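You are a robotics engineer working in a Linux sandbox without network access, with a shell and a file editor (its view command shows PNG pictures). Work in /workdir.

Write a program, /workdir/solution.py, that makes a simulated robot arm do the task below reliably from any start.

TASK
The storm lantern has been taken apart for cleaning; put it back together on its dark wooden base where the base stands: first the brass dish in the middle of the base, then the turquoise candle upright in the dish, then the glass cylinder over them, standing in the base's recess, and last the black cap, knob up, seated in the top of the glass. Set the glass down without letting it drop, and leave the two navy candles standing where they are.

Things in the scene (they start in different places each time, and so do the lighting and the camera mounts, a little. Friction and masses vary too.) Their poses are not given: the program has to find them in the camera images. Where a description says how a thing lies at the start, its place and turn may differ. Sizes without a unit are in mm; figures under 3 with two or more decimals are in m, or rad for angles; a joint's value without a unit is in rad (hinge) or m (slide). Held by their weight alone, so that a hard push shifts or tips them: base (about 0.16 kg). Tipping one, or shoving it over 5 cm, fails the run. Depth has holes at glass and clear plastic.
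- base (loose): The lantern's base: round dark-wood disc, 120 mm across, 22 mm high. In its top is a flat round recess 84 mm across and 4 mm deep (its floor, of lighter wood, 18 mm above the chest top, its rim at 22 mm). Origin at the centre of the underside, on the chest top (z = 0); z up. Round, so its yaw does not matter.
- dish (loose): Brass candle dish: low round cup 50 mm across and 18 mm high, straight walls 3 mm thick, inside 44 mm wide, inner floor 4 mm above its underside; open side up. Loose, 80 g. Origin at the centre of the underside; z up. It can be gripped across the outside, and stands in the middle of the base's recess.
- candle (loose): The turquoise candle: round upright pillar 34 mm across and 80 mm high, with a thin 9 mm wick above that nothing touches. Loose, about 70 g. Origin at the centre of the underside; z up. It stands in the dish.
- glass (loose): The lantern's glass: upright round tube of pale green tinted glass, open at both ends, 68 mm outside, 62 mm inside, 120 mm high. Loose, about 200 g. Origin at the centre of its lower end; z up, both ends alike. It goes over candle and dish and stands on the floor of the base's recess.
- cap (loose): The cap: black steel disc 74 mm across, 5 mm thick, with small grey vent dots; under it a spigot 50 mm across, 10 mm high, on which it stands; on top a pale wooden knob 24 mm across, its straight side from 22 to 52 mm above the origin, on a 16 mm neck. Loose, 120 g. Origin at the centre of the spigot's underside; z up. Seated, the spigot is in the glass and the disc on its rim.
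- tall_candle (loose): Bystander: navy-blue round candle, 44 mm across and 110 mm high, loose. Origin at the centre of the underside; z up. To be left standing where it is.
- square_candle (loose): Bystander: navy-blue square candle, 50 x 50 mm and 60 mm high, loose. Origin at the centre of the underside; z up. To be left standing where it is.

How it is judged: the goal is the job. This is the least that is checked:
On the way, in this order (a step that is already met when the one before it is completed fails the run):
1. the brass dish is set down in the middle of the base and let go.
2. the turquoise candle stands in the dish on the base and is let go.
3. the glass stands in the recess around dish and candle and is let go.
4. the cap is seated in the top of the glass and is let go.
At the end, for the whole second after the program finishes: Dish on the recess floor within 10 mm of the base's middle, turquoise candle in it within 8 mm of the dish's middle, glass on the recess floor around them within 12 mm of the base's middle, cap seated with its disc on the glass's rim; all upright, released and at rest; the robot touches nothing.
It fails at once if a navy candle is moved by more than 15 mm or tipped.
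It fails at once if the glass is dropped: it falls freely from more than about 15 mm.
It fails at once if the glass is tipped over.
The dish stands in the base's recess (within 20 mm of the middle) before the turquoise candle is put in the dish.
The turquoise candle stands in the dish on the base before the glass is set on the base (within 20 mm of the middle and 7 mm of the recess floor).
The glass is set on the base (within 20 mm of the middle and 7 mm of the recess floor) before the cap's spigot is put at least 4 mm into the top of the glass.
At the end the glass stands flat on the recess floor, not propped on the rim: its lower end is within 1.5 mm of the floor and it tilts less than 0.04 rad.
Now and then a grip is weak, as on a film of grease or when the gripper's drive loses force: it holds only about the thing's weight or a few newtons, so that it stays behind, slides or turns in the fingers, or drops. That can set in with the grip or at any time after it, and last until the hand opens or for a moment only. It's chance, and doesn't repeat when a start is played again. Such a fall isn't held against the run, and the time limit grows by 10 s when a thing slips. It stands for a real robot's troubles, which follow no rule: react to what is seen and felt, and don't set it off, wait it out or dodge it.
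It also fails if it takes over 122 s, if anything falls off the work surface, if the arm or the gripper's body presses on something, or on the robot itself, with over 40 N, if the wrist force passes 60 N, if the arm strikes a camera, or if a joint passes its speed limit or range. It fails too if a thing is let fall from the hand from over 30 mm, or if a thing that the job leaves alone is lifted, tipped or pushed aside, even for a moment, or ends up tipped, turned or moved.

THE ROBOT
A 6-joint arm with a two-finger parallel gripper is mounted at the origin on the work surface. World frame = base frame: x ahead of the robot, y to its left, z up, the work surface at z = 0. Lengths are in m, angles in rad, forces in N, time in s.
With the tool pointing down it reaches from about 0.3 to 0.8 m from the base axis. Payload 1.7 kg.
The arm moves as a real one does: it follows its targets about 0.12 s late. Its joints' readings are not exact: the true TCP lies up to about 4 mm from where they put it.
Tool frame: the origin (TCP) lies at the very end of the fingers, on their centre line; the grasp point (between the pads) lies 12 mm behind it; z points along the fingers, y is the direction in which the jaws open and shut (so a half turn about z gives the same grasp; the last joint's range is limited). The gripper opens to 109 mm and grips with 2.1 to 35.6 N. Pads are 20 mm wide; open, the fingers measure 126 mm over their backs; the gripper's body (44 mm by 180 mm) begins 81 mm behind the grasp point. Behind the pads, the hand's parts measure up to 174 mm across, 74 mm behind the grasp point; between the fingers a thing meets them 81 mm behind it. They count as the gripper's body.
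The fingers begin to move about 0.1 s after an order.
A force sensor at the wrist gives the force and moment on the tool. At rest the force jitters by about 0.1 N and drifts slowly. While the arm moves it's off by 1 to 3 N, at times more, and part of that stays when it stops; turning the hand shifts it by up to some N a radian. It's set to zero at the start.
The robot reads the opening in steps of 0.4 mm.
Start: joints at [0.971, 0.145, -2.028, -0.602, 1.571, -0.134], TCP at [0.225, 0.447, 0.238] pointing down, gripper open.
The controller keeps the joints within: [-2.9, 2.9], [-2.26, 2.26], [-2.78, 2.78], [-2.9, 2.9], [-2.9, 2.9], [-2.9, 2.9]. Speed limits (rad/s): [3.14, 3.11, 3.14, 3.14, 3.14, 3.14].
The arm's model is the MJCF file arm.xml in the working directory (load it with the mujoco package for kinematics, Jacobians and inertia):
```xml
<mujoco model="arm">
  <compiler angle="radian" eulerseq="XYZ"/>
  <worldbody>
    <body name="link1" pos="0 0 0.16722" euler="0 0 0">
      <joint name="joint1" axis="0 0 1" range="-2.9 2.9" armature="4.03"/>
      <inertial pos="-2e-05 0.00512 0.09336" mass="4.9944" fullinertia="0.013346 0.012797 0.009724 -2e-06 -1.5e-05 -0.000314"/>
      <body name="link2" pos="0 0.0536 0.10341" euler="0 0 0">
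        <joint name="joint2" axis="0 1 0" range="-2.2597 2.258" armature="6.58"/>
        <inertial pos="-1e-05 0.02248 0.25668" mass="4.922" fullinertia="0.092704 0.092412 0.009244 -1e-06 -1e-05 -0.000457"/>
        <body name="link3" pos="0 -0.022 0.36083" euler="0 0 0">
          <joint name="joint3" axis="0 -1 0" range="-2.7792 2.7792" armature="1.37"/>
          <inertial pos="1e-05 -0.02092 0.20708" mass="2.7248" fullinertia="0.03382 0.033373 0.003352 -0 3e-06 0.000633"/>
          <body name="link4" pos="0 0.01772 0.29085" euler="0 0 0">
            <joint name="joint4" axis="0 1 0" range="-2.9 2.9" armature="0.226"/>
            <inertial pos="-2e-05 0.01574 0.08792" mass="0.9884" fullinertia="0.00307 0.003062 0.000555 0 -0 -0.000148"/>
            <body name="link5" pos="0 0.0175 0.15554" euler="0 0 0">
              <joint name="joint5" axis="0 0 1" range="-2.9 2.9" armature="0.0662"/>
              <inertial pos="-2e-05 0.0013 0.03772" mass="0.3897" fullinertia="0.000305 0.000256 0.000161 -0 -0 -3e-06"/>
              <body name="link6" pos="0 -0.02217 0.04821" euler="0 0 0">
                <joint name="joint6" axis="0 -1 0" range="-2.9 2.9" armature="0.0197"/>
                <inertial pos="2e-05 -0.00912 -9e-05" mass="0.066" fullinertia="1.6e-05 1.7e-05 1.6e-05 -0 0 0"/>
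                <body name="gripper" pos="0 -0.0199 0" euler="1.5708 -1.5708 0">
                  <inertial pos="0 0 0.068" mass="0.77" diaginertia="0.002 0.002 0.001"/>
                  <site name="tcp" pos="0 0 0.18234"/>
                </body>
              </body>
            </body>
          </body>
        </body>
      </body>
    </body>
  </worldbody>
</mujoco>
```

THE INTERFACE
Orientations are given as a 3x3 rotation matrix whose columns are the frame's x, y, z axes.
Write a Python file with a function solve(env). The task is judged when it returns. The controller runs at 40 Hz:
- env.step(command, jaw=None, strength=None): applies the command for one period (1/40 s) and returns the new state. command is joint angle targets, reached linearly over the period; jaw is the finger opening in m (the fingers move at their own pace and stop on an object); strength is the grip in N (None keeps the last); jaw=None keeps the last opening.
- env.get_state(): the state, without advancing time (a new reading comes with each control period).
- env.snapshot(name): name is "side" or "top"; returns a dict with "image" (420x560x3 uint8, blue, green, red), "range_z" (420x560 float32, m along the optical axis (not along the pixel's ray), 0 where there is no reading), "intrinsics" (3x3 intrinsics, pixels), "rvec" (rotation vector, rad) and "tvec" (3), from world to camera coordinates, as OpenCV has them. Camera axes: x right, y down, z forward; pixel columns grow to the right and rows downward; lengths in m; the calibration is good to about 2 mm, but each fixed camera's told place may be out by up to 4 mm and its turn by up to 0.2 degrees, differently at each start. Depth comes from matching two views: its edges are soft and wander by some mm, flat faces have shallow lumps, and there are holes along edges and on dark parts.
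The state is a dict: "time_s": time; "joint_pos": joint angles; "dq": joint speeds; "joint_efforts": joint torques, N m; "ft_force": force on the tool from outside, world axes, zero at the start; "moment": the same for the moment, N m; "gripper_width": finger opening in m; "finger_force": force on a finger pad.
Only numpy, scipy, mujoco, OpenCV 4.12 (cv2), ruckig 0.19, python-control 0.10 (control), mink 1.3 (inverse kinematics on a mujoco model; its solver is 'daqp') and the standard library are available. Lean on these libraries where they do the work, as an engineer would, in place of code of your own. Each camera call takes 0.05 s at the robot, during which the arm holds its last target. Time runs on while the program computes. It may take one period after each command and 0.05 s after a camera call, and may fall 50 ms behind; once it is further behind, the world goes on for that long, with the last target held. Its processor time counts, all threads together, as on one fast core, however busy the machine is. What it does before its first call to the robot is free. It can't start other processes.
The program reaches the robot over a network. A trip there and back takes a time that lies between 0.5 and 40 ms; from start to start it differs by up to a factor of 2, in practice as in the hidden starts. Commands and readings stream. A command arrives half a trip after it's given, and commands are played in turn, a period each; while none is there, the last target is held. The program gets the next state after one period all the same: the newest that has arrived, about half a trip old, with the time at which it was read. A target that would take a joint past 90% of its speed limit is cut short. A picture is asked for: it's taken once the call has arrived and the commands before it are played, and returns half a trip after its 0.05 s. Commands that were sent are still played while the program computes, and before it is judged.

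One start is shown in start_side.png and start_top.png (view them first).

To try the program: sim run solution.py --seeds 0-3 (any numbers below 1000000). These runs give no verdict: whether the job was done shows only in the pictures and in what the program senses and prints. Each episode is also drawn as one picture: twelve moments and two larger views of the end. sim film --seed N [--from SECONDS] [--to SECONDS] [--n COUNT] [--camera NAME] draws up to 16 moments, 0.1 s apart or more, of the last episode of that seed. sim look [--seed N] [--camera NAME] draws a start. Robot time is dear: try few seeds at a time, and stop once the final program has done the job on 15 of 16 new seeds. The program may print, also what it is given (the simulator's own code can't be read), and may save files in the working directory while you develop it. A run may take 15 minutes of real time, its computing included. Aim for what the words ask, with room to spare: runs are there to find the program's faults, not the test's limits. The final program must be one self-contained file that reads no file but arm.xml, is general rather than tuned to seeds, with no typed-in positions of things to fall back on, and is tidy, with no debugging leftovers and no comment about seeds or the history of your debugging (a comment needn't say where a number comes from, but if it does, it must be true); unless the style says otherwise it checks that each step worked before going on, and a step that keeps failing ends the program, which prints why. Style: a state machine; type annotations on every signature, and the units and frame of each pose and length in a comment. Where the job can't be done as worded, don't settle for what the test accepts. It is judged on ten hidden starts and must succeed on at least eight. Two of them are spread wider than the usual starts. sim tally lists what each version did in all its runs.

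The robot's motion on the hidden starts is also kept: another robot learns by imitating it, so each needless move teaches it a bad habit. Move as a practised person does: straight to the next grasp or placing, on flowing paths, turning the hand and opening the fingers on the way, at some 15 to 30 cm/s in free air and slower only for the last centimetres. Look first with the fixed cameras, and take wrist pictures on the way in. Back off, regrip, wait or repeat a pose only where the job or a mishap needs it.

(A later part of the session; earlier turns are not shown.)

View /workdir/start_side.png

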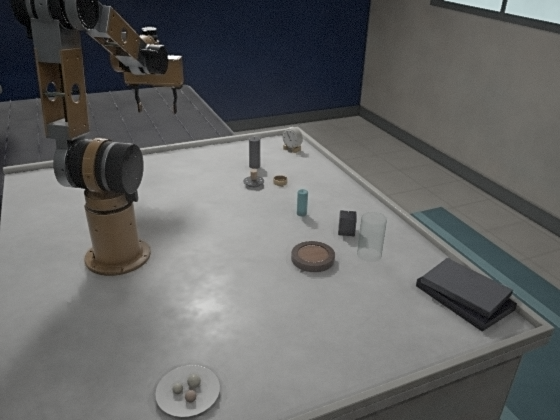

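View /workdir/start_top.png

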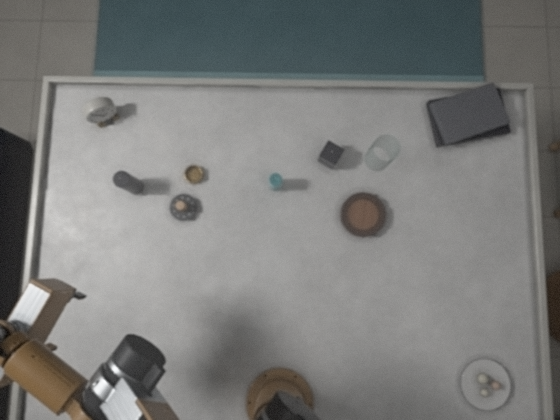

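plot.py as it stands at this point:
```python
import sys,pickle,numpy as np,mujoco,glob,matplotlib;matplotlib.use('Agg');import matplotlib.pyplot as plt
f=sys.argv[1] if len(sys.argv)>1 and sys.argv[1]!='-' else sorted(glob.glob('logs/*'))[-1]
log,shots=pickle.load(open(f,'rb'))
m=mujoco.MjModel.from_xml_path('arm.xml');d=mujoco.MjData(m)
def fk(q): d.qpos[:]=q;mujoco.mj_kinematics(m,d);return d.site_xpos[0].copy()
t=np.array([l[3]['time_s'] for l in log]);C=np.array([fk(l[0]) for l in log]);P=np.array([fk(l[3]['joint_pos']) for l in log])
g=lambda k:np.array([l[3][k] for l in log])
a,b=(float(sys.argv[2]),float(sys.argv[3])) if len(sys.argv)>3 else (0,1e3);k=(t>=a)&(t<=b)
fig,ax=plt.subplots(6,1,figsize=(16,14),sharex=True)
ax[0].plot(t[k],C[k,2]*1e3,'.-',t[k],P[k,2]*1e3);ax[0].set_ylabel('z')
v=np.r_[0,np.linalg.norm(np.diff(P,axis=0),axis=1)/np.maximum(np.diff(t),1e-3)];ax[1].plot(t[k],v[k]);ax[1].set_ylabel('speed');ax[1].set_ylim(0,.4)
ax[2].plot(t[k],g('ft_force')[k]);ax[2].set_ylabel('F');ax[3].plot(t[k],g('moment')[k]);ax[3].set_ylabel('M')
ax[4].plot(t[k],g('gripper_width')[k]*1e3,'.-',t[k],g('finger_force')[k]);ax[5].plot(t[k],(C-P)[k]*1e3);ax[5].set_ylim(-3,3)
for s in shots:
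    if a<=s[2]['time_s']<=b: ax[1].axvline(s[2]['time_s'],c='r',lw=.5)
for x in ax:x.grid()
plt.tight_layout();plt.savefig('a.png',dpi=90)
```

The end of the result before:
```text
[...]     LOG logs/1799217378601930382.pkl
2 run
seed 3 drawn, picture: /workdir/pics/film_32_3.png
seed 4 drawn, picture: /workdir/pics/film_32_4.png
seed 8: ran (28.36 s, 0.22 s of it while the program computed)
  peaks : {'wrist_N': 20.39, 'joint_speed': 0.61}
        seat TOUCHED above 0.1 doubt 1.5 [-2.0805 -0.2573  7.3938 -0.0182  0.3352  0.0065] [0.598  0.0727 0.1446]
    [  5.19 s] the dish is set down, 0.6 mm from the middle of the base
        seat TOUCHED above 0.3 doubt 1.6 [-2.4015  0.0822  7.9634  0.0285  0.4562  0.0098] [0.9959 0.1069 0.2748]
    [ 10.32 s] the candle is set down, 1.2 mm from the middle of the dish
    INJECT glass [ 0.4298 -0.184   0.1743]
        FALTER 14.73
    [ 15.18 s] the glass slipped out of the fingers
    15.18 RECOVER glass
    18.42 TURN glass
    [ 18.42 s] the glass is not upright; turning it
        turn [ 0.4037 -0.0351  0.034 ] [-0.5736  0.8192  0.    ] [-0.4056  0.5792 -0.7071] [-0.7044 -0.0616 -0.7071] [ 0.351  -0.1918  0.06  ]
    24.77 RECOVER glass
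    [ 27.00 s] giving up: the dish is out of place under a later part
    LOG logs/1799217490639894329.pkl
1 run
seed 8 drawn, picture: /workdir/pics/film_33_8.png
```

```bash
cd /workdir; wc -l solution.py; grep -A28 "15.18 RECOVER" out_i8.txt; rm logs/$(ls -S logs | head -1); python plot.py logs/1799217490639894329.pkl 14 28
```

View /workdir/pics/film_33_8.png

View /workdir/a.png

```bash
cd /workdir; cat solution.py | head -520
```

```text
1268 solution.py
    15.18 RECOVER glass
        sight top base [0.07 0.  ] [0.19 0.15] 0.96 1.0
        sight side base [0.11 0.02] [0.25 0.19] 1.0 0.78
    18.42 TURN glass
    [ 18.42 s] the glass is not upright; turning it
        turn [ 0.4037 -0.0351  0.034 ] [-0.5736  0.8192  0.    ] [-0.4056  0.5792 -0.7071] [-0.7044 -0.0616 -0.7071] [ 0.351  -0.1918  0.06  ]
        grip 0.068229 24.978599183014012 [ 0.3807 -0.3329  0.426 ]
    24.77 RECOVER glass
        sight top base [-0.02 -0.05] [0.19 0.15] 0.97 1.0
        sight side base [0.06 0.04] [0.25 0.18] 1.0 0.84
        sight top cap [-0.05  0.02] [0.2  0.18] 1.0 1.0
        sight side cap [0.17 0.02] [0.23 0.27] 0.95 1.0
        sight top glass [-2.51 -1.02] [0.17 0.16] 0.97 1.0
        sight side glass [0.08 0.26] [0.15 0.19] 0.98 0.75
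        sight top candle [-0.02 -0.04] [0.26 0.28] 1.0 1.0
        sight side candle [ 0.3  -0.18] [0.21 0.43] 1.0 0.55
        sight top dish [-1.18 -2.26] [0.46 0.51] 1.0 0.5
        sight side dish [-2.95 -4.07] [0.57 0.52] 1.0 0.5
    [ 27.00 s] giving up: the dish is out of place under a later part
    LOG logs/1799217490639894329.pkl
seed 8 drawn, picture: /workdir/pics/film_33_8.png
1 run
```

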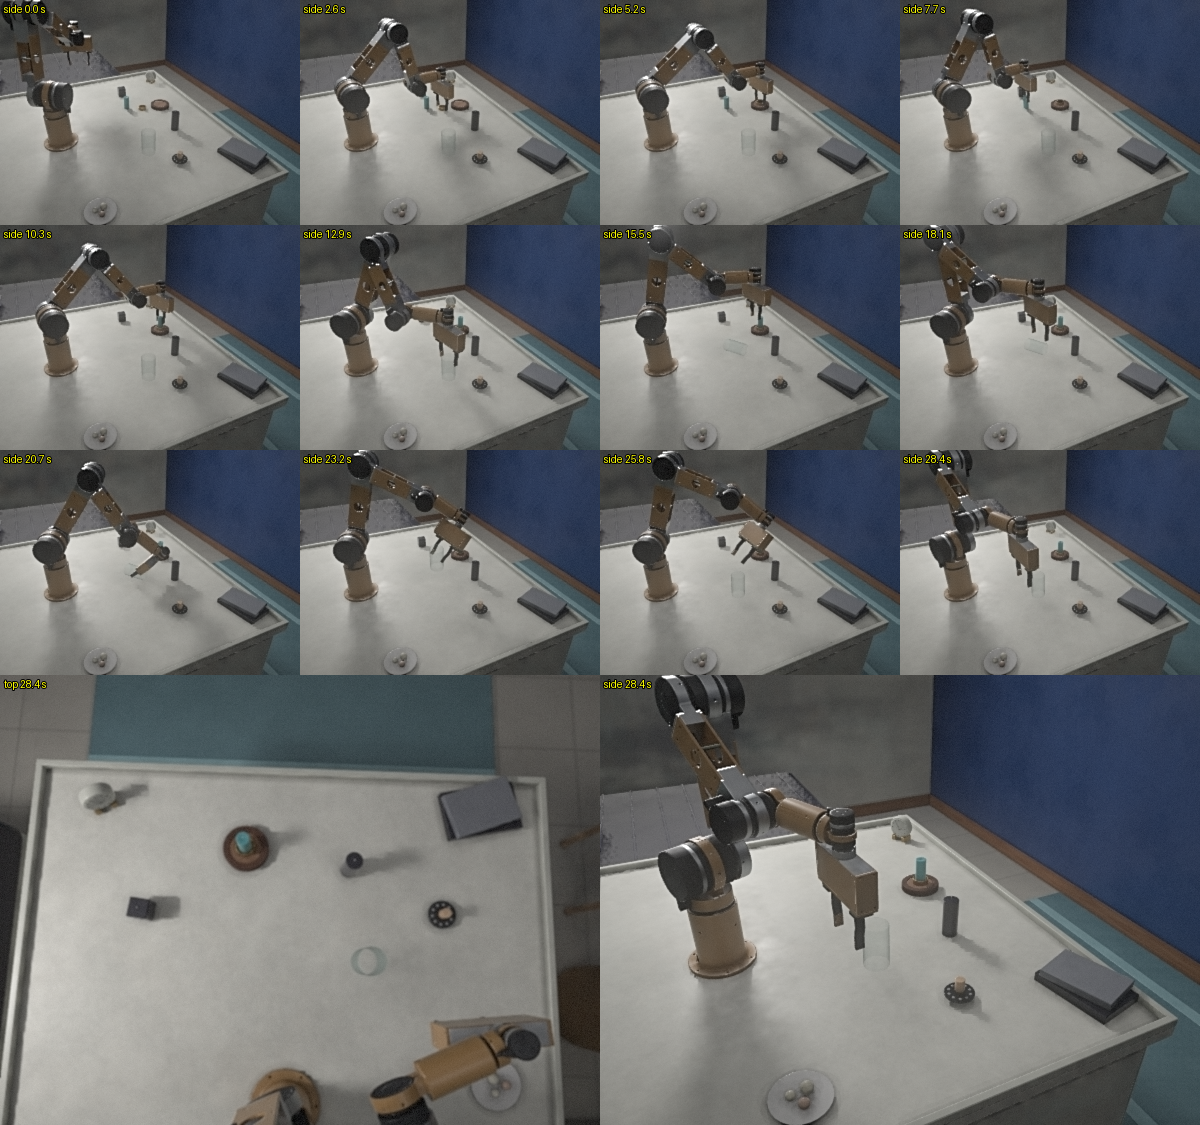

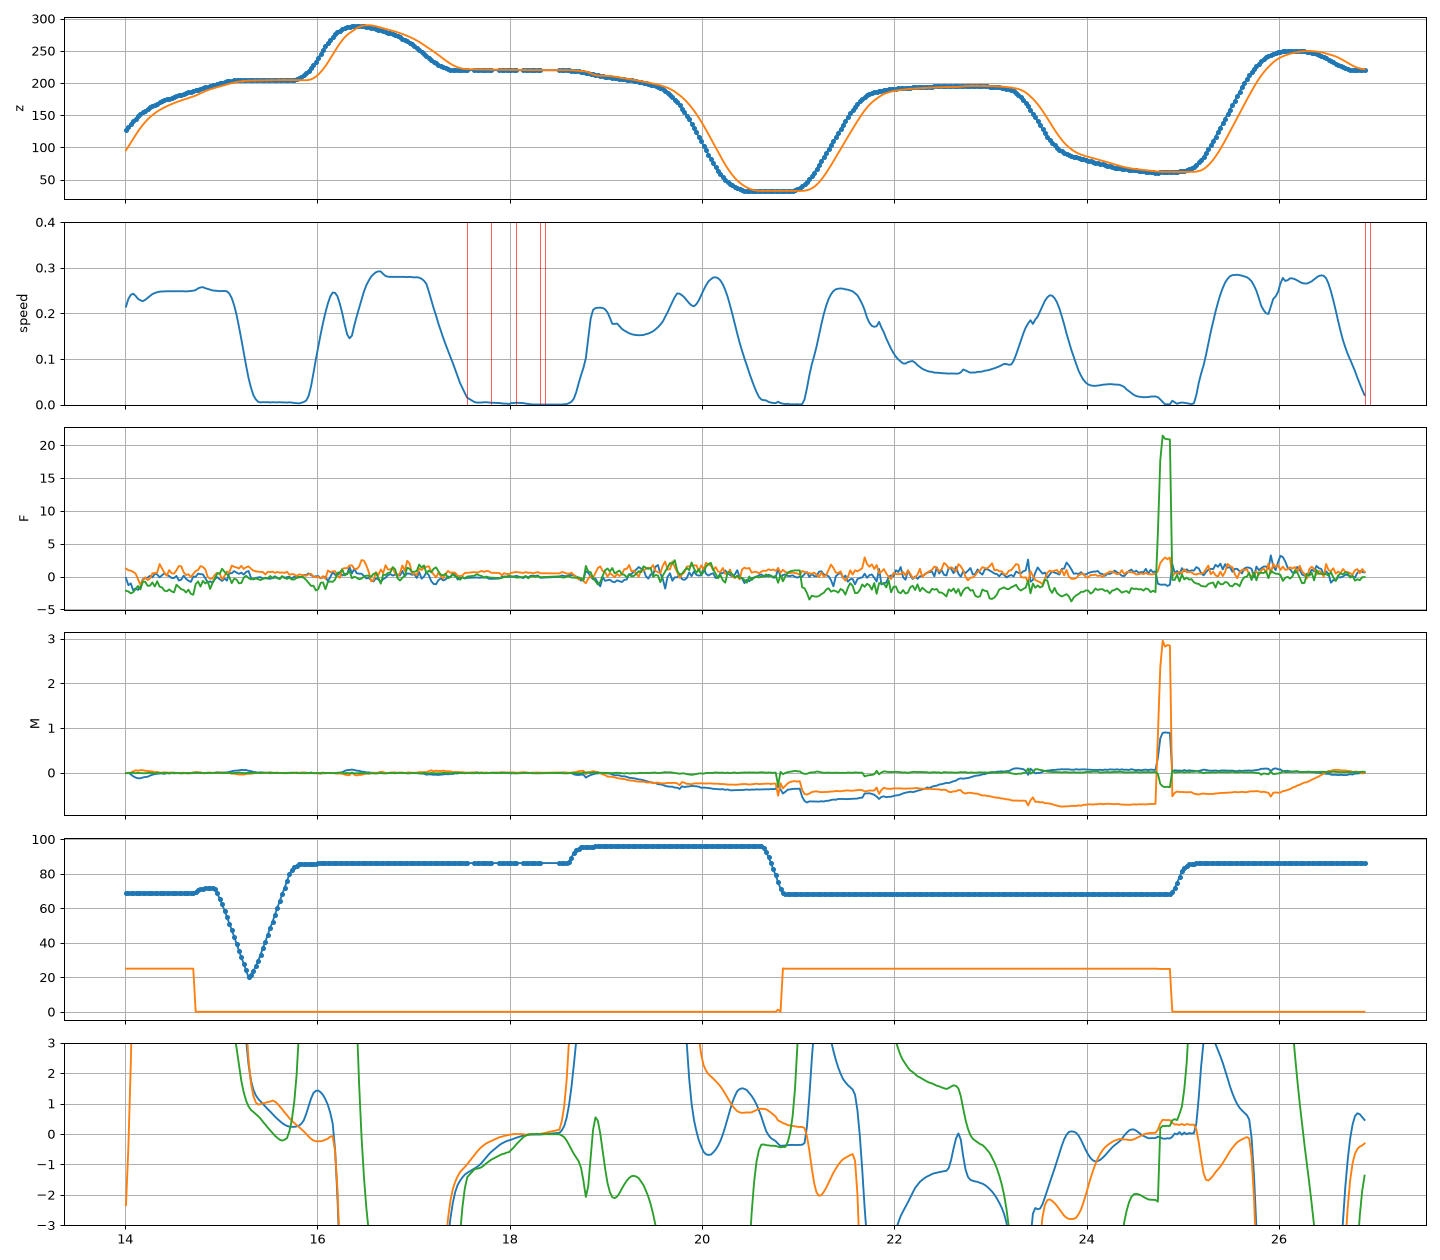

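```text
"""Reassemble the storm lantern: dish, candle, glass and cap go onto the base, in that order.

Conventions: lengths in m, angles in rad, forces in N, times in s. Positions are in the world
frame (the arm's base frame, z up, work surface at z = 0) unless a comment names another one.
A thing's position is the centre of its underside. Image coordinates are (column, row) in pixels.
"""
from __future__ import annotations

from collections import Counter, deque
from dataclasses import dataclass, replace
from enum import Enum, auto
from itertools import count, product
from typing import Any, Callable

import cv2
import mink
import mujoco
import numpy as np
from scipy.ndimage import uniform_filter1d
from scipy.spatial.distance import cdist
from scipy.spatial.transform import Rotation

Array = np.ndarray

DT = 1 / 40  # s, control period
UP = np.array([0.0, 0.0, 1.0])  # world frame


# ------------------------------------------------------------------------------------ things

@dataclass(frozen=True)
class Shape:
    """A round thing, and the cylinder of it whose outline is fitted in pictures."""

    radius: float  # m, of the outlined cylinder, which is also the thing's widest
    band: tuple[float, float]  # m above the thing's origin, ends of the outlined cylinder
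    height: float  # m, overall
    channel: str  # picture channel in which the cylinder is brighter than its surroundings
    stub: float = 0.0  # m, radius of a narrower end that reaches down to the origin


@dataclass(frozen=True)
class Step:
    """How one part is gripped and where it goes."""

    part: str
    target: str  # the thing on which the part is centred
    width: float  # m, across the gripped place
    grip_z: float  # m, TCP above the part's origin
    strength: float  # N
    seat_z: float  # m, world height of the part's origin when seated
    entry_z: float  # m, world height under which the part can meet the lantern
    play: float  # m, radial clearance when seated


SHAPES = {
    "base": Shape(0.060, (0.0, 0.022), 0.022, "dark"),
    "dish": Shape(0.025, (0.0, 0.018), 0.018, "yellow"),
    "candle": Shape(0.017, (0.0, 0.080), 0.089, "cyan"),
    "glass": Shape(0.034, (0.0, 0.120), 0.120, "hole"),
    "cap": Shape(0.037, (0.010, 0.015), 0.052, "dark", stub=0.025),
}
# The patch by which a thing is first found from above: its radius, and height over the origin (m).
PATCHES = {"base": (0.055, 0.020), "dish": (0.024, 0.012), "candle": (0.020, 0.050),
           "glass": (0.045, 0.060), "cap": (0.011, 0.050)}
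# The parts that hide some of a thing's outline once they are stacked with it.
HIDDEN_BY = {"base": ("candle", "cap"), "dish": ("candle", "cap"), "candle": ("dish", "cap"),
             "glass": ("cap",), "cap": ()}
CAN_LIE = ("candle", "glass")  # the parts that can be stood up after a fall
FOOT = Shape(0.085, (0.0, 0.012), 0.012, "warm")  # the arm's round foot, centred on the origin

STEPS = (
    Step("dish", "base", 0.050, 0.006, 18.0, 0.018, 0.022, 0.008),
    Step("candle", "dish", 0.034, 0.045, 18.0, 0.022, 0.036, 0.005),
    Step("glass", "dish", 0.068, 0.070, 25.0, 0.018, 0.111, 0.006),
    Step("cap", "glass", 0.024, 0.025, 22.0, 0.128, 0.138, 0.006),
)


# ------------------------------------------------------------------------------------ vision

def ring(number: int) -> Array:
    """Points (number x 3) on the horizontal unit circle."""
    angle = np.linspace(0, 2 * np.pi, number, endpoint=False)
    return np.c_[np.cos(angle), np.sin(angle), np.zeros(number)]


def sample(image: Array, pixels: Array, mode: int = cv2.INTER_CUBIC) -> Array:
    """Values of an image at a two-dimensional array of sub-pixel places (... x 2)."""
    return cv2.remap(image, pixels.astype(np.float32), None, mode, borderMode=cv2.BORDER_REPLICATE)


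@dataclass
class Fit:
    """Where an outline was found, relative to where it was expected."""

    shift: Array  # px
    covariance: Array  # px^2
    visible: float  # share of the outline that nothing hides
    support: float  # share of the visible outline that lies on a matching edge


class View:
    """One picture with its told camera pose."""

    def __init__(self, name: str, shot: dict[str, Any], hand: Hand, velocity: Array) -> None:
        self.name = name
        self.hand = hand  # when the picture was taken
        self.velocity = velocity  # m/s, of the TCP, world frame
        self.focal = np.diag(shot["intrinsics"])[:2]  # px
        self.centre = shot["intrinsics"][:2, 2]  # px
        self.rotation = cv2.Rodrigues(np.asarray(shot["rvec"], float))[0]  # world to camera
        self.eye = -self.rotation.T @ np.ravel(shot["tvec"])  # m, world frame
        self.depth = shot["range_z"]  # m along the optical axis
        image = shot["image"].astype(np.float32)
        coarse = self.cloud(8)
        table = self.on_table(coarse)
        blue, green, red = cv2.split(image / np.median(image[::8, ::8][table], axis=0))
        self.light = 0.114 * blue + 0.587 * green + 0.299 * red  # 1 on the bare table
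        self.red, self.yellow = red - green, green - blue  # 0 on the bare table

    @staticmethod
    def on_table(points: Array) -> Array:
        """Which of the points (m, world frame) lie on the surface in front of the arm."""
        reach = np.hypot(points[..., 0], points[..., 1])
        return (abs(points[..., 2]) < 0.015) & (reach < 0.75) & (points[..., 0] > 0.1)

    def rays(self, pixels: Array) -> Array:
        """World-frame directions through pixels, scaled to unit depth."""
        flat = (pixels - self.centre) / self.focal
        return flat @ self.rotation[:2] + self.rotation[2]

    def cloud(self, stride: int) -> Array:
        """A point (m, world frame) for every stride-th pixel; holes land on the camera."""
        rows, columns = self.depth.shape
        pixels = np.dstack(np.meshgrid(np.arange(0, columns, stride), np.arange(0, rows, stride)))
        return self.eye + self.rays(pixels) * self.depth[::stride, ::stride, None]

    def project(self, points: Array) -> Array:
        """Pixels of points (m, world frame)."""
        local = (points - self.eye) @ self.rotation.T
        return local[..., :2] / local[..., 2:] * self.focal + self.centre

    def at_height(self, pixels: Array, z: float) -> Array:
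        """The points (m, world frame) at height z (m) that pixels show."""
        rays = self.rays(pixels)
        return self.eye + rays * (z - self.eye[2]) / rays[..., 2:]

    def channel(self, name: str) -> Array:
        """An image in which one material stands out."""
        if name == "hole":
            return cv2.GaussianBlur((self.depth == 0).astype(np.float32), (0, 0), 0.8)
        if name == "dark":
            return -self.light
        shade = 0.8 * cv2.GaussianBlur(self.light, (0, 0), 2.3) + 0.2  # as blurred as the colours are
        red, yellow = TINTS[name]
        return cv2.GaussianBlur(red * self.red + yellow * self.yellow, (0, 0), 1.0) / shade

    def outline(self, shape: Shape, position: Array, axis: Array) -> tuple[Array, Array]:
        """Pixels along a shape's outline and the outward normals there (world-frame pose, m)."""
        circle = Rotation.align_vectors(axis, UP)[0].apply(ring(48))
        ends = position + np.vstack([circle * shape.stub]
                                    + [circle * shape.radius + axis * z for z in shape.band])
        hull = cv2.convexHull(self.project(ends).astype(np.float32))[:, 0].astype(float)
        pixels = resample(np.vstack([hull, hull[:1]]), 1.0)[:-1]
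        along = np.roll(pixels, -1, axis=0) - np.roll(pixels, 1, axis=0)
        return pixels, along[:, ::-1] * [1, -1] / np.linalg.norm(along, axis=1, keepdims=True)

    def fit(self, shape: Shape, position: Array, doubt: Array, covers: list[Array],
            axis: Array = UP) -> Fit | None:
        """Find a shape near `position` (m, world frame), whose image has covariance `doubt` (px^2).

        `covers` are corner sets (m, world frame) of convex bodies that spoil the outline.
        """
        pixels, normals = self.outline(shape, position, axis)
        total = len(pixels)
        distance = (position + axis * np.mean(shape.band) - self.eye) @ self.rotation[2]
        depths = sample(self.depth, pixels[:, None] + normals[:, None] * [[-2], [0], [3]],
                        cv2.INTER_NEAREST)
        clear = ~((depths > 0) & (depths < distance - 0.085)).any(axis=1)
        mask = np.zeros(self.depth.shape, np.uint8)
        for corners in covers:
            cv2.fillConvexPoly(mask, cv2.convexHull(np.int32(self.project(corners).round())), 1)
        clear &= sample(mask, pixels[None], cv2.INTER_NEAREST)[0] == 0
        clear &= ((pixels > 3) & (pixels < np.array(mask.shape[::-1]) - 4)).all(axis=1)
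        if clear.sum() < 0.3 * total:
            return None
        pixels, normals = pixels[clear], normals[clear]
        image = self.channel(shape.channel)

        shifts = np.mgrid[-20:21, -20:21].reshape(2, -1).T
        shifts = shifts[(shifts @ np.linalg.inv(doubt + np.eye(2)) * shifts).sum(axis=1) <= 9]
        moved = pixels + shifts[:, None]
        contrast = (sample(image, moved - normals, cv2.INTER_LINEAR)
                    - sample(image, moved + normals, cv2.INTER_LINEAR))
        scale = max(np.percentile(contrast, 97), MIN_CONTRAST[shape.channel])
        shift = shifts[np.tanh(contrast / scale).mean(axis=1).argmax()].astype(float)

        design = np.c_[normals, np.ones(len(normals))]  # shift, and growth of the outline
        steps = np.arange(-3, 3.01, 0.25)  # px along the normals
        index = np.arange(len(pixels))
        for _ in range(2):
            profile = sample(image, (pixels + shift)[:, None] + steps[:, None] * normals[:, None])
            slope = profile[:, :-6] - profile[:, 6:]
            peak = slope.argmax(axis=1)
            inner = peak.clip(1, slope.shape[1] - 2)
            before, best, after = (slope[index, inner + k] for k in (-1, 0, 1))
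            nudge = 0.125 * (before - after) / np.minimum(before - 2 * best + after, -1e-9)
            offset = steps[inner + 3] + nudge.clip(-0.25, 0.25) - EDGE_BIAS[shape.channel]
            strong = max(np.percentile(best, 70), MIN_CONTRAST[shape.channel])
            weight = prior = (peak == inner) * np.clip(best / strong, 0, 1) ** 2
            for _ in range(5):
                normal = design.T @ (design * weight[:, None]) + np.diag([0.01, 0.01, 6.0])
                solution = np.linalg.solve(normal, design.T @ (weight * offset))
                weight = prior / (1 + ((offset - design @ solution) / 0.5) ** 2)
            shift += solution[:2]
        matching = (abs(offset - design @ solution) < 1.25) & (best > MIN_CONTRAST[shape.channel] / 2)
        return Fit(shift, np.linalg.inv(normal)[:2, :2], len(pixels) / total, matching.mean())


# Colour channels, as weights of the red and the yellow tint.
TINTS = {"yellow": (0, 1), "brass": (-1, 1), "cyan": (-1, 0), "warm": (1, 1)}
# Weakest step in a channel that counts in full as an edge.
MIN_CONTRAST = {"dark": 0.12, "yellow": 0.03, "brass": 0.02, "cyan": 0.03, "warm": 0.04, "hole": 0.4}
# px, how far outside the true outline an edge shows.
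EDGE_BIAS = {"dark": -0.35, "yellow": -1.2, "brass": -0.3, "cyan": -1.25, "warm": -0.5, "hole": -0.15}
# px, extra doubt about outlines that shading or an unknown size distorts.
VAGUENESS = {("side", "dish"): 1.0, ("side", "foot"): 0.4, ("top", "foot"): 0.3,
             ("side", "cap"): 0.7, ("top", "dish"): 0.5, ("side", "candle"): 0.3}


def resample(line: Array, spacing: float) -> Array:
    """Evenly spaced points along a polyline, both ends included."""
    length = np.r_[0, np.cumsum(np.linalg.norm(np.diff(line, axis=0), axis=1))]
    even = np.linspace(0, length[-1], max(3, int(length[-1] / spacing) + 1))
    return np.column_stack([np.interp(even, length, column) for column in line.T])


class Layout:
    """What the top view shows of the whole work area."""

    def __init__(self, view: View) -> None:
        self.view = view
        self.points = view.cloud(1)  # m, world frame, levelled on the table
        table = self.points[::4, ::4][view.on_table(self.points[::4, ::4])]
        plane = np.linalg.lstsq(np.c_[table[:, :2], np.ones(len(table))], table[:, 2], rcond=None)[0]
        self.points[..., 2] -= self.points[..., :2] @ plane[:2] + plane[2]
        self.height = self.points[..., 2]
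        reach = np.hypot(self.points[..., 0], self.points[..., 1])
        self.area = (reach > 0.2) & (reach < 0.85) & (self.height > -0.015) & (self.height < 0.2)
        holes = cv2.morphologyEx(np.uint8(view.depth == 0), cv2.MORPH_OPEN, np.ones((2, 2), np.uint8))
        by_area = cv2.dilate(np.uint8(self.area), np.ones((31, 31), np.uint8))
        by_arm = cv2.dilate(np.uint8((self.height > 0.21) & (view.depth > 0)), np.ones((21, 21), np.uint8))
        self.holes = (holes > 0) & (by_area > 0) & (by_arm == 0)

    def mask(self, name: str, floor: float) -> Array:
        """Pixels that look like a part standing at height `floor` (m)."""
        view, height = self.view, self.height - floor
        shade = cv2.GaussianBlur(view.light, (0, 0), 1.5) + 0.15
        red, yellow = view.red / shade, view.yellow / shade
        if name == "glass":
            return self.holes
        if name == "base":
            return self.area & (red > 0.08) & (abs(height - 0.022) < 0.012)
        if name == "candle":
            return (self.area | self.holes) & (red < -0.14)
        if name == "dish":
            return self.area & (yellow - 0.65 * abs(red) > 0.04) & (height < 0.028)
        return self.area & (red + yellow > 0.1) & (abs(height - 0.052) < 0.012)  # the cap's knob

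    def find(self, name: str, floor: float = 0.0) -> Array | None:
        """Rough position (m, world frame) of a part that stands at height `floor` (m)."""
        radius, z = PATCHES[name]
        size = 2 * round(radius * self.view.focal[0] / (self.view.eye[2] - floor - z)) + 1
        disc = cv2.getStructuringElement(cv2.MORPH_ELLIPSE, (size, size)).astype(np.float32)
        fill = cv2.filter2D(self.mask(name, floor).astype(np.float32), -1, disc / disc.sum())
        fill = cv2.GaussianBlur(fill, (0, 0), 1.5)
        if fill.max() < 0.1:
            return None
        _, labels = cv2.connectedComponents(np.uint8(fill > 0.85 * fill.max()))
        pixel = np.argwhere(labels == labels.flat[fill.argmax()]).mean(axis=0)[::-1]
        return self.view.at_height(pixel, floor + z) - UP * z

    def lying(self, name: str) -> tuple[Array, Array] | None:
        """Middle (m) and axis, world frame, of the candle or the glass if it lies on its side."""
        view, shape = self.view, SHAPES[name]
        number, labels, stats, _ = cv2.connectedComponentsWithStats(np.uint8(self.mask(name, 0.0)))
        if number < 2 or stats[1:, cv2.CC_STAT_AREA].max() < 150:
            return None
        blob = labels == 1 + stats[1:, cv2.CC_STAT_AREA].argmax()
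        top = 2 * shape.radius
        if name == "candle" and (blob & self.area).any():
            top = np.percentile(self.height[blob & self.area], 90)
            if top > 0.068:
                return None
        points = view.at_height(np.argwhere(blob)[:, ::-1], max(top - shape.radius, shape.radius))
        middle = points.mean(axis=0)
        axis = np.r_[np.linalg.eigh(np.cov(points[:, :2].T))[1][:, 1], 0.0]
        if name == "glass":
            flat = view.fit(shape, middle - axis * shape.height / 2, np.eye(2) * 4, [], axis)
            upright = view.fit(shape, self.find(name), np.eye(2) * 4, [])
            if flat is None or (upright is not None and upright.support >= flat.support):
                return None
        return middle, axis

    def obstacles(self, known: dict[str, Array]) -> Array:
        """Columns (rows of x, y, top, radius; m, world frame) for all but the known things."""
        points = self.points[self.area & (self.height > 0.018)]
        for name, position in known.items():
            apart = np.linalg.norm(points[:, :2] - position[:2], axis=1)
            points = points[apart > SHAPES[name].radius + 0.016]
        points = points[np.argsort(-points[:, 2])]
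        _, first, hits = np.unique(np.round(points[:, :2] / 0.008), axis=0,
                                    return_index=True, return_counts=True)
        tops = points[first[hits > 1]] + UP * 0.009  # a wick is too thin to show in depth
        return np.c_[tops, np.full(len(tops), 0.003)]


# -------------------------------------------------------------------------------- estimation

def skew(vector: Array) -> Array:
    """The matrix of the cross product with a vector."""
    return np.cross(np.eye(3), vector)


@dataclass
class Hand:
    """The tool's pose as the joint readings give it."""

    position: Array  # m, TCP, world frame
    rotation: Array  # tool frame to world frame
    jacobian: Array  # m/rad, of the TCP, world frame


class Belief:
    """Kalman filter over both cameras' mounting errors, the arm's errors and the things' places.

    A camera has a shift (m) and a turn (rad), world frame; the arm has six joint offsets (rad)
    and a TCP shift (m, world frame). A thing's slot holds its position in the world frame or,
    while it is held, in the tool frame (m).
    """

    def __init__(self) -> None:
        spreads = {"top": [0.0025] * 3 + [0.002] * 3, "side": [0.0025] * 3 + [0.002] * 3,
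                   "arm": [0.0018] * 6 + [0.0007] * 3}
        spreads.update({name: [0.02, 0.02, 0.0002] for name in SHAPES})
        ends = np.cumsum([len(spread) for spread in spreads.values()])
        self.slots = {name: slice(end - len(spreads[name]), end) for name, end in zip(spreads, ends)}
        self.mean = np.zeros(ends[-1])
        self.covariance = np.diag(np.concatenate(list(spreads.values())) ** 2)
        self.held: str | None = None

    def rows(self, name: str, block: Array) -> Array:
        """A matrix over the whole state that applies `block` to one slot."""
        matrix = np.zeros((len(block), len(self.mean)))
        matrix[:, self.slots[name]] = block
        return matrix

    def arm_error(self, hand: Hand) -> Array:
        """Matrix from the state to the true TCP less the told one (m, world frame)."""
        return self.rows("arm", np.c_[hand.jacobian, np.eye(3)])

    def locate(self, name: str, hand: Hand) -> tuple[Array, Array]:
        """A thing's position (m, world frame) and its derivative by the state."""
        if name != self.held:
            matrix = self.rows(name, np.eye(3))
            return matrix @ self.mean, matrix
        matrix = self.arm_error(hand) + self.rows(name, hand.rotation)
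        return hand.position + matrix @ self.mean, matrix

    def __getitem__(self, name: str) -> Array:
        """A copy of one slot's mean."""
        return self.mean[self.slots[name]].copy()

    def doubt(self, name: str, hand: Hand) -> Array:
        """Standard deviations (m, world frame) of a thing's position."""
        matrix = self.locate(name, hand)[1]
        return np.sqrt(np.diag(matrix @ self.covariance @ matrix.T))

    def update(self, residual: Array, matrix: Array, noise: Array, gate: float = np.inf) -> bool:
        """Take in a measurement, unless it is more than `gate` standard deviations off."""
        inverse = np.linalg.inv(matrix @ self.covariance @ matrix.T + noise)
        if residual @ inverse @ residual > gate ** 2:
            return False
        gain = self.covariance @ matrix.T @ inverse
        self.mean += gain @ residual
        self.covariance -= gain @ matrix @ self.covariance
        self.covariance = (self.covariance + self.covariance.T) / 2
        return True

    def assign(self, name: str, value: Array, matrix: Array | None, spread: Array) -> None:
        """Set a slot to `value`, with derivative `matrix` by the old state, plus fresh doubt."""
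        slot = self.slots[name]
        change = np.eye(len(self.mean))
        change[slot] = 0 if matrix is None else matrix
        self.mean[slot] = value
        self.covariance = change @ self.covariance @ change.T
        self.loosen(name, spread)

    def loosen(self, name: str, spread: Array) -> None:
        """Add doubt (standard deviations) to a slot."""
        slot = self.slots[name]
        self.covariance[slot, slot] += np.diag(np.square(spread))

    def grip(self, name: str, hand: Hand) -> None:
        """The jaws have shut on a thing, which centres it along the tool's y axis."""
        position, matrix = self.locate(name, hand)
        error = self.arm_error(hand)
        kept = np.diag([1.0, 0.0, 1.0]) @ hand.rotation.T
        self.assign(name, kept @ (position - hand.position - error @ self.mean),
                    kept @ (matrix - error), np.array([0.0006, 0.0003, 0.0003]))
        self.held = name

    def release(self, hand: Hand) -> None:
        """The held thing stays where it is."""
        name = self.held
        position, matrix = self.locate(name, hand)
        self.held = None
        self.assign(name, position, matrix, np.array([0.0005, 0.0005, 0.0002]))

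    def camera_error(self, view: View, point: Array) -> Array:
        """Matrix from the state to how far a view misplaces a point (m, world frame)."""
        return self.rows(view.name, np.c_[np.eye(3), -skew(point - view.eye)])

    def level(self, view: View) -> None:
        """Take in the tilt and height at which a view's depth shows the table."""
        points = view.cloud(4)
        points = points[view.on_table(points)]
        middle = points.mean(axis=0) * [1, 1, 0]
        design = np.c_[points[:, :2] - middle[:2], np.ones(len(points))]
        plane = np.linalg.lstsq(design, points[:, 2], rcond=None)[0]
        plane = np.linalg.lstsq(*(a[abs(design @ plane - points[:, 2]) < 0.007]
                                  for a in (design, points[:, 2])), rcond=None)[0]
        here, ahead, left = (self.camera_error(view, middle + step)[2]
                             for step in (np.zeros(3), *np.eye(3)[:2]))
        matrix = np.array([ahead - here, left - here, here])
        self.update(plane - matrix @ self.mean, matrix, np.diag([0.0018, 0.0013, 0.002]) ** 2)

    def sight(self, view: View, name: str, covers: list[Array]) -> bool | None:
        """Look for a thing, or the arm's foot, where it is believed to be and take in the find.

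        Tells whether it is there; None if the place is hidden.
        """
        if name == "foot":
            shape, position, matrix = FOOT, np.zeros(3), np.zeros((3, len(self.mean)))
        else:
            shape, (position, matrix) = SHAPES[name], self.locate(name, view.hand)
        if name == "dish" and np.linalg.norm((position - self["base"])[:2]) < 0.05:
            shape = replace(shape, channel="brass")  # wood is yellowish too
        middle = position + UP * np.mean(shape.band)
        error = self.camera_error(view, middle)
        slope = (view.project(middle + 0.001 * np.eye(3)) - view.project(middle)).T / 0.001  # px/m
        matrix = slope @ (matrix + error)
        fit = view.fit(shape, position + error @ self.mean, matrix @ self.covariance @ matrix.T, covers)
        if fit is None:
            print(f"    sight {view.name} {name} hidden")  # DEV
            return None
        noise = fit.covariance + np.eye(2) * VAGUENESS.get((view.name, name), 0.15) ** 2
        if name == self.held:
            smear = slope @ view.velocity * 0.02  # px, from doubt about the picture's moment
            noise += np.outer(smear, smear)
        print(f"    sight {view.name} {name}", fit.shift.round(2), np.sqrt(np.diag(fit.covariance)).round(2), round(fit.support, 2), round(fit.visible, 2))  # DEV
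        if fit.support >= 0.5:
            if self.update(fit.shift, matrix, noise, gate=4.5) or np.linalg.norm(fit.shift) < 3:
                return True
        return False if fit.visible > 0.4 else None


# ------------------------------------------------------------------------------------ motion

FREE_SPEED = 0.28  # m/s
CARRY_SPEED = 0.25  # m/s
NEAR_SPEED = 0.09  # m/s, in the last centimetre of a move
ENTRY_SPEED = 0.04  # m/s, while a part goes into its seat
TOUCH_SPEED = 0.018  # m/s, while feeling for the seat's floor
ACCELERATION = 0.9  # m/s^2, along a path
CORNERING = 1.4  # m/s^2, across a path
TURN_RATE = 1.5  # rad/s, of the hand
INNER_REACH = 0.34  # m, from the arm's axis; paths stay outside it
MAX_STRENGTH = 35.0  # N, the answer to a grip that is felt to weaken
TOUCH_FORCE = 1.8  # N, rise that tells of a touch
BUMP_FORCE = 14.0  # N, stops a free move
SENSOR_TO_TCP = 0.182  # m, along the tool's z axis
APPROACH_GAP = 0.028  # m, jaws wider than the part on the way in
RELEASE_GAP = 0.018  # m, jaws wider than the part on letting go
TURN_HEIGHT = 0.19  # m, of the TCP while the hand is tilted over the table
HOVER = 0.016  # m, above its entry height, where a carried part is looked at
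SEAT_TOLERANCE = 0.0025  # m
MAX_MISHAPS = 4  # per step
MAX_NUDGES = 5  # per seating
MAX_TURNS = 5  # of fallen parts


def pointing_down(yaw: float) -> Array:
    """Tool rotation with the fingers down and the jaws along heading `yaw` (rad, world frame)."""
    jaw = np.array([np.cos(yaw), np.sin(yaw), 0.0])
    return np.column_stack([np.cross(jaw, -UP), jaw, -UP])


def ease(share: Array) -> Array:
    """Smooth rise from 0 to 1."""
    share = np.clip(share, 0, 1)
    return share * share * (3 - 2 * share)


def progress(path: Array) -> Array:
    """Share of a path's horizontal travel done at each of its points (m, world frame)."""
    travel = np.r_[0, np.cumsum(np.linalg.norm(np.diff(path[:, :2], axis=0), axis=1))]
    return travel / travel[-1] if travel[-1] > 1e-4 else np.linspace(0, 1, len(path))


def arch(start: Array, goal: Array, heights: Array) -> Array:
    """Path (n x 3, m, world frame): straight up, over on rounded corners, straight down.

    Its two ends are vertical below the two `heights` (m).
    """
    feet = np.array([np.r_[end[:2], max(end[2], z)] for end, z in zip((start, goal), heights)])
    distance = np.linalg.norm(goal[:2] - start[:2])
    rise = np.full(2, min(0.04, 0.5 * distance))
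    rise[feet[:, 2].argmax()] *= 0.75
```

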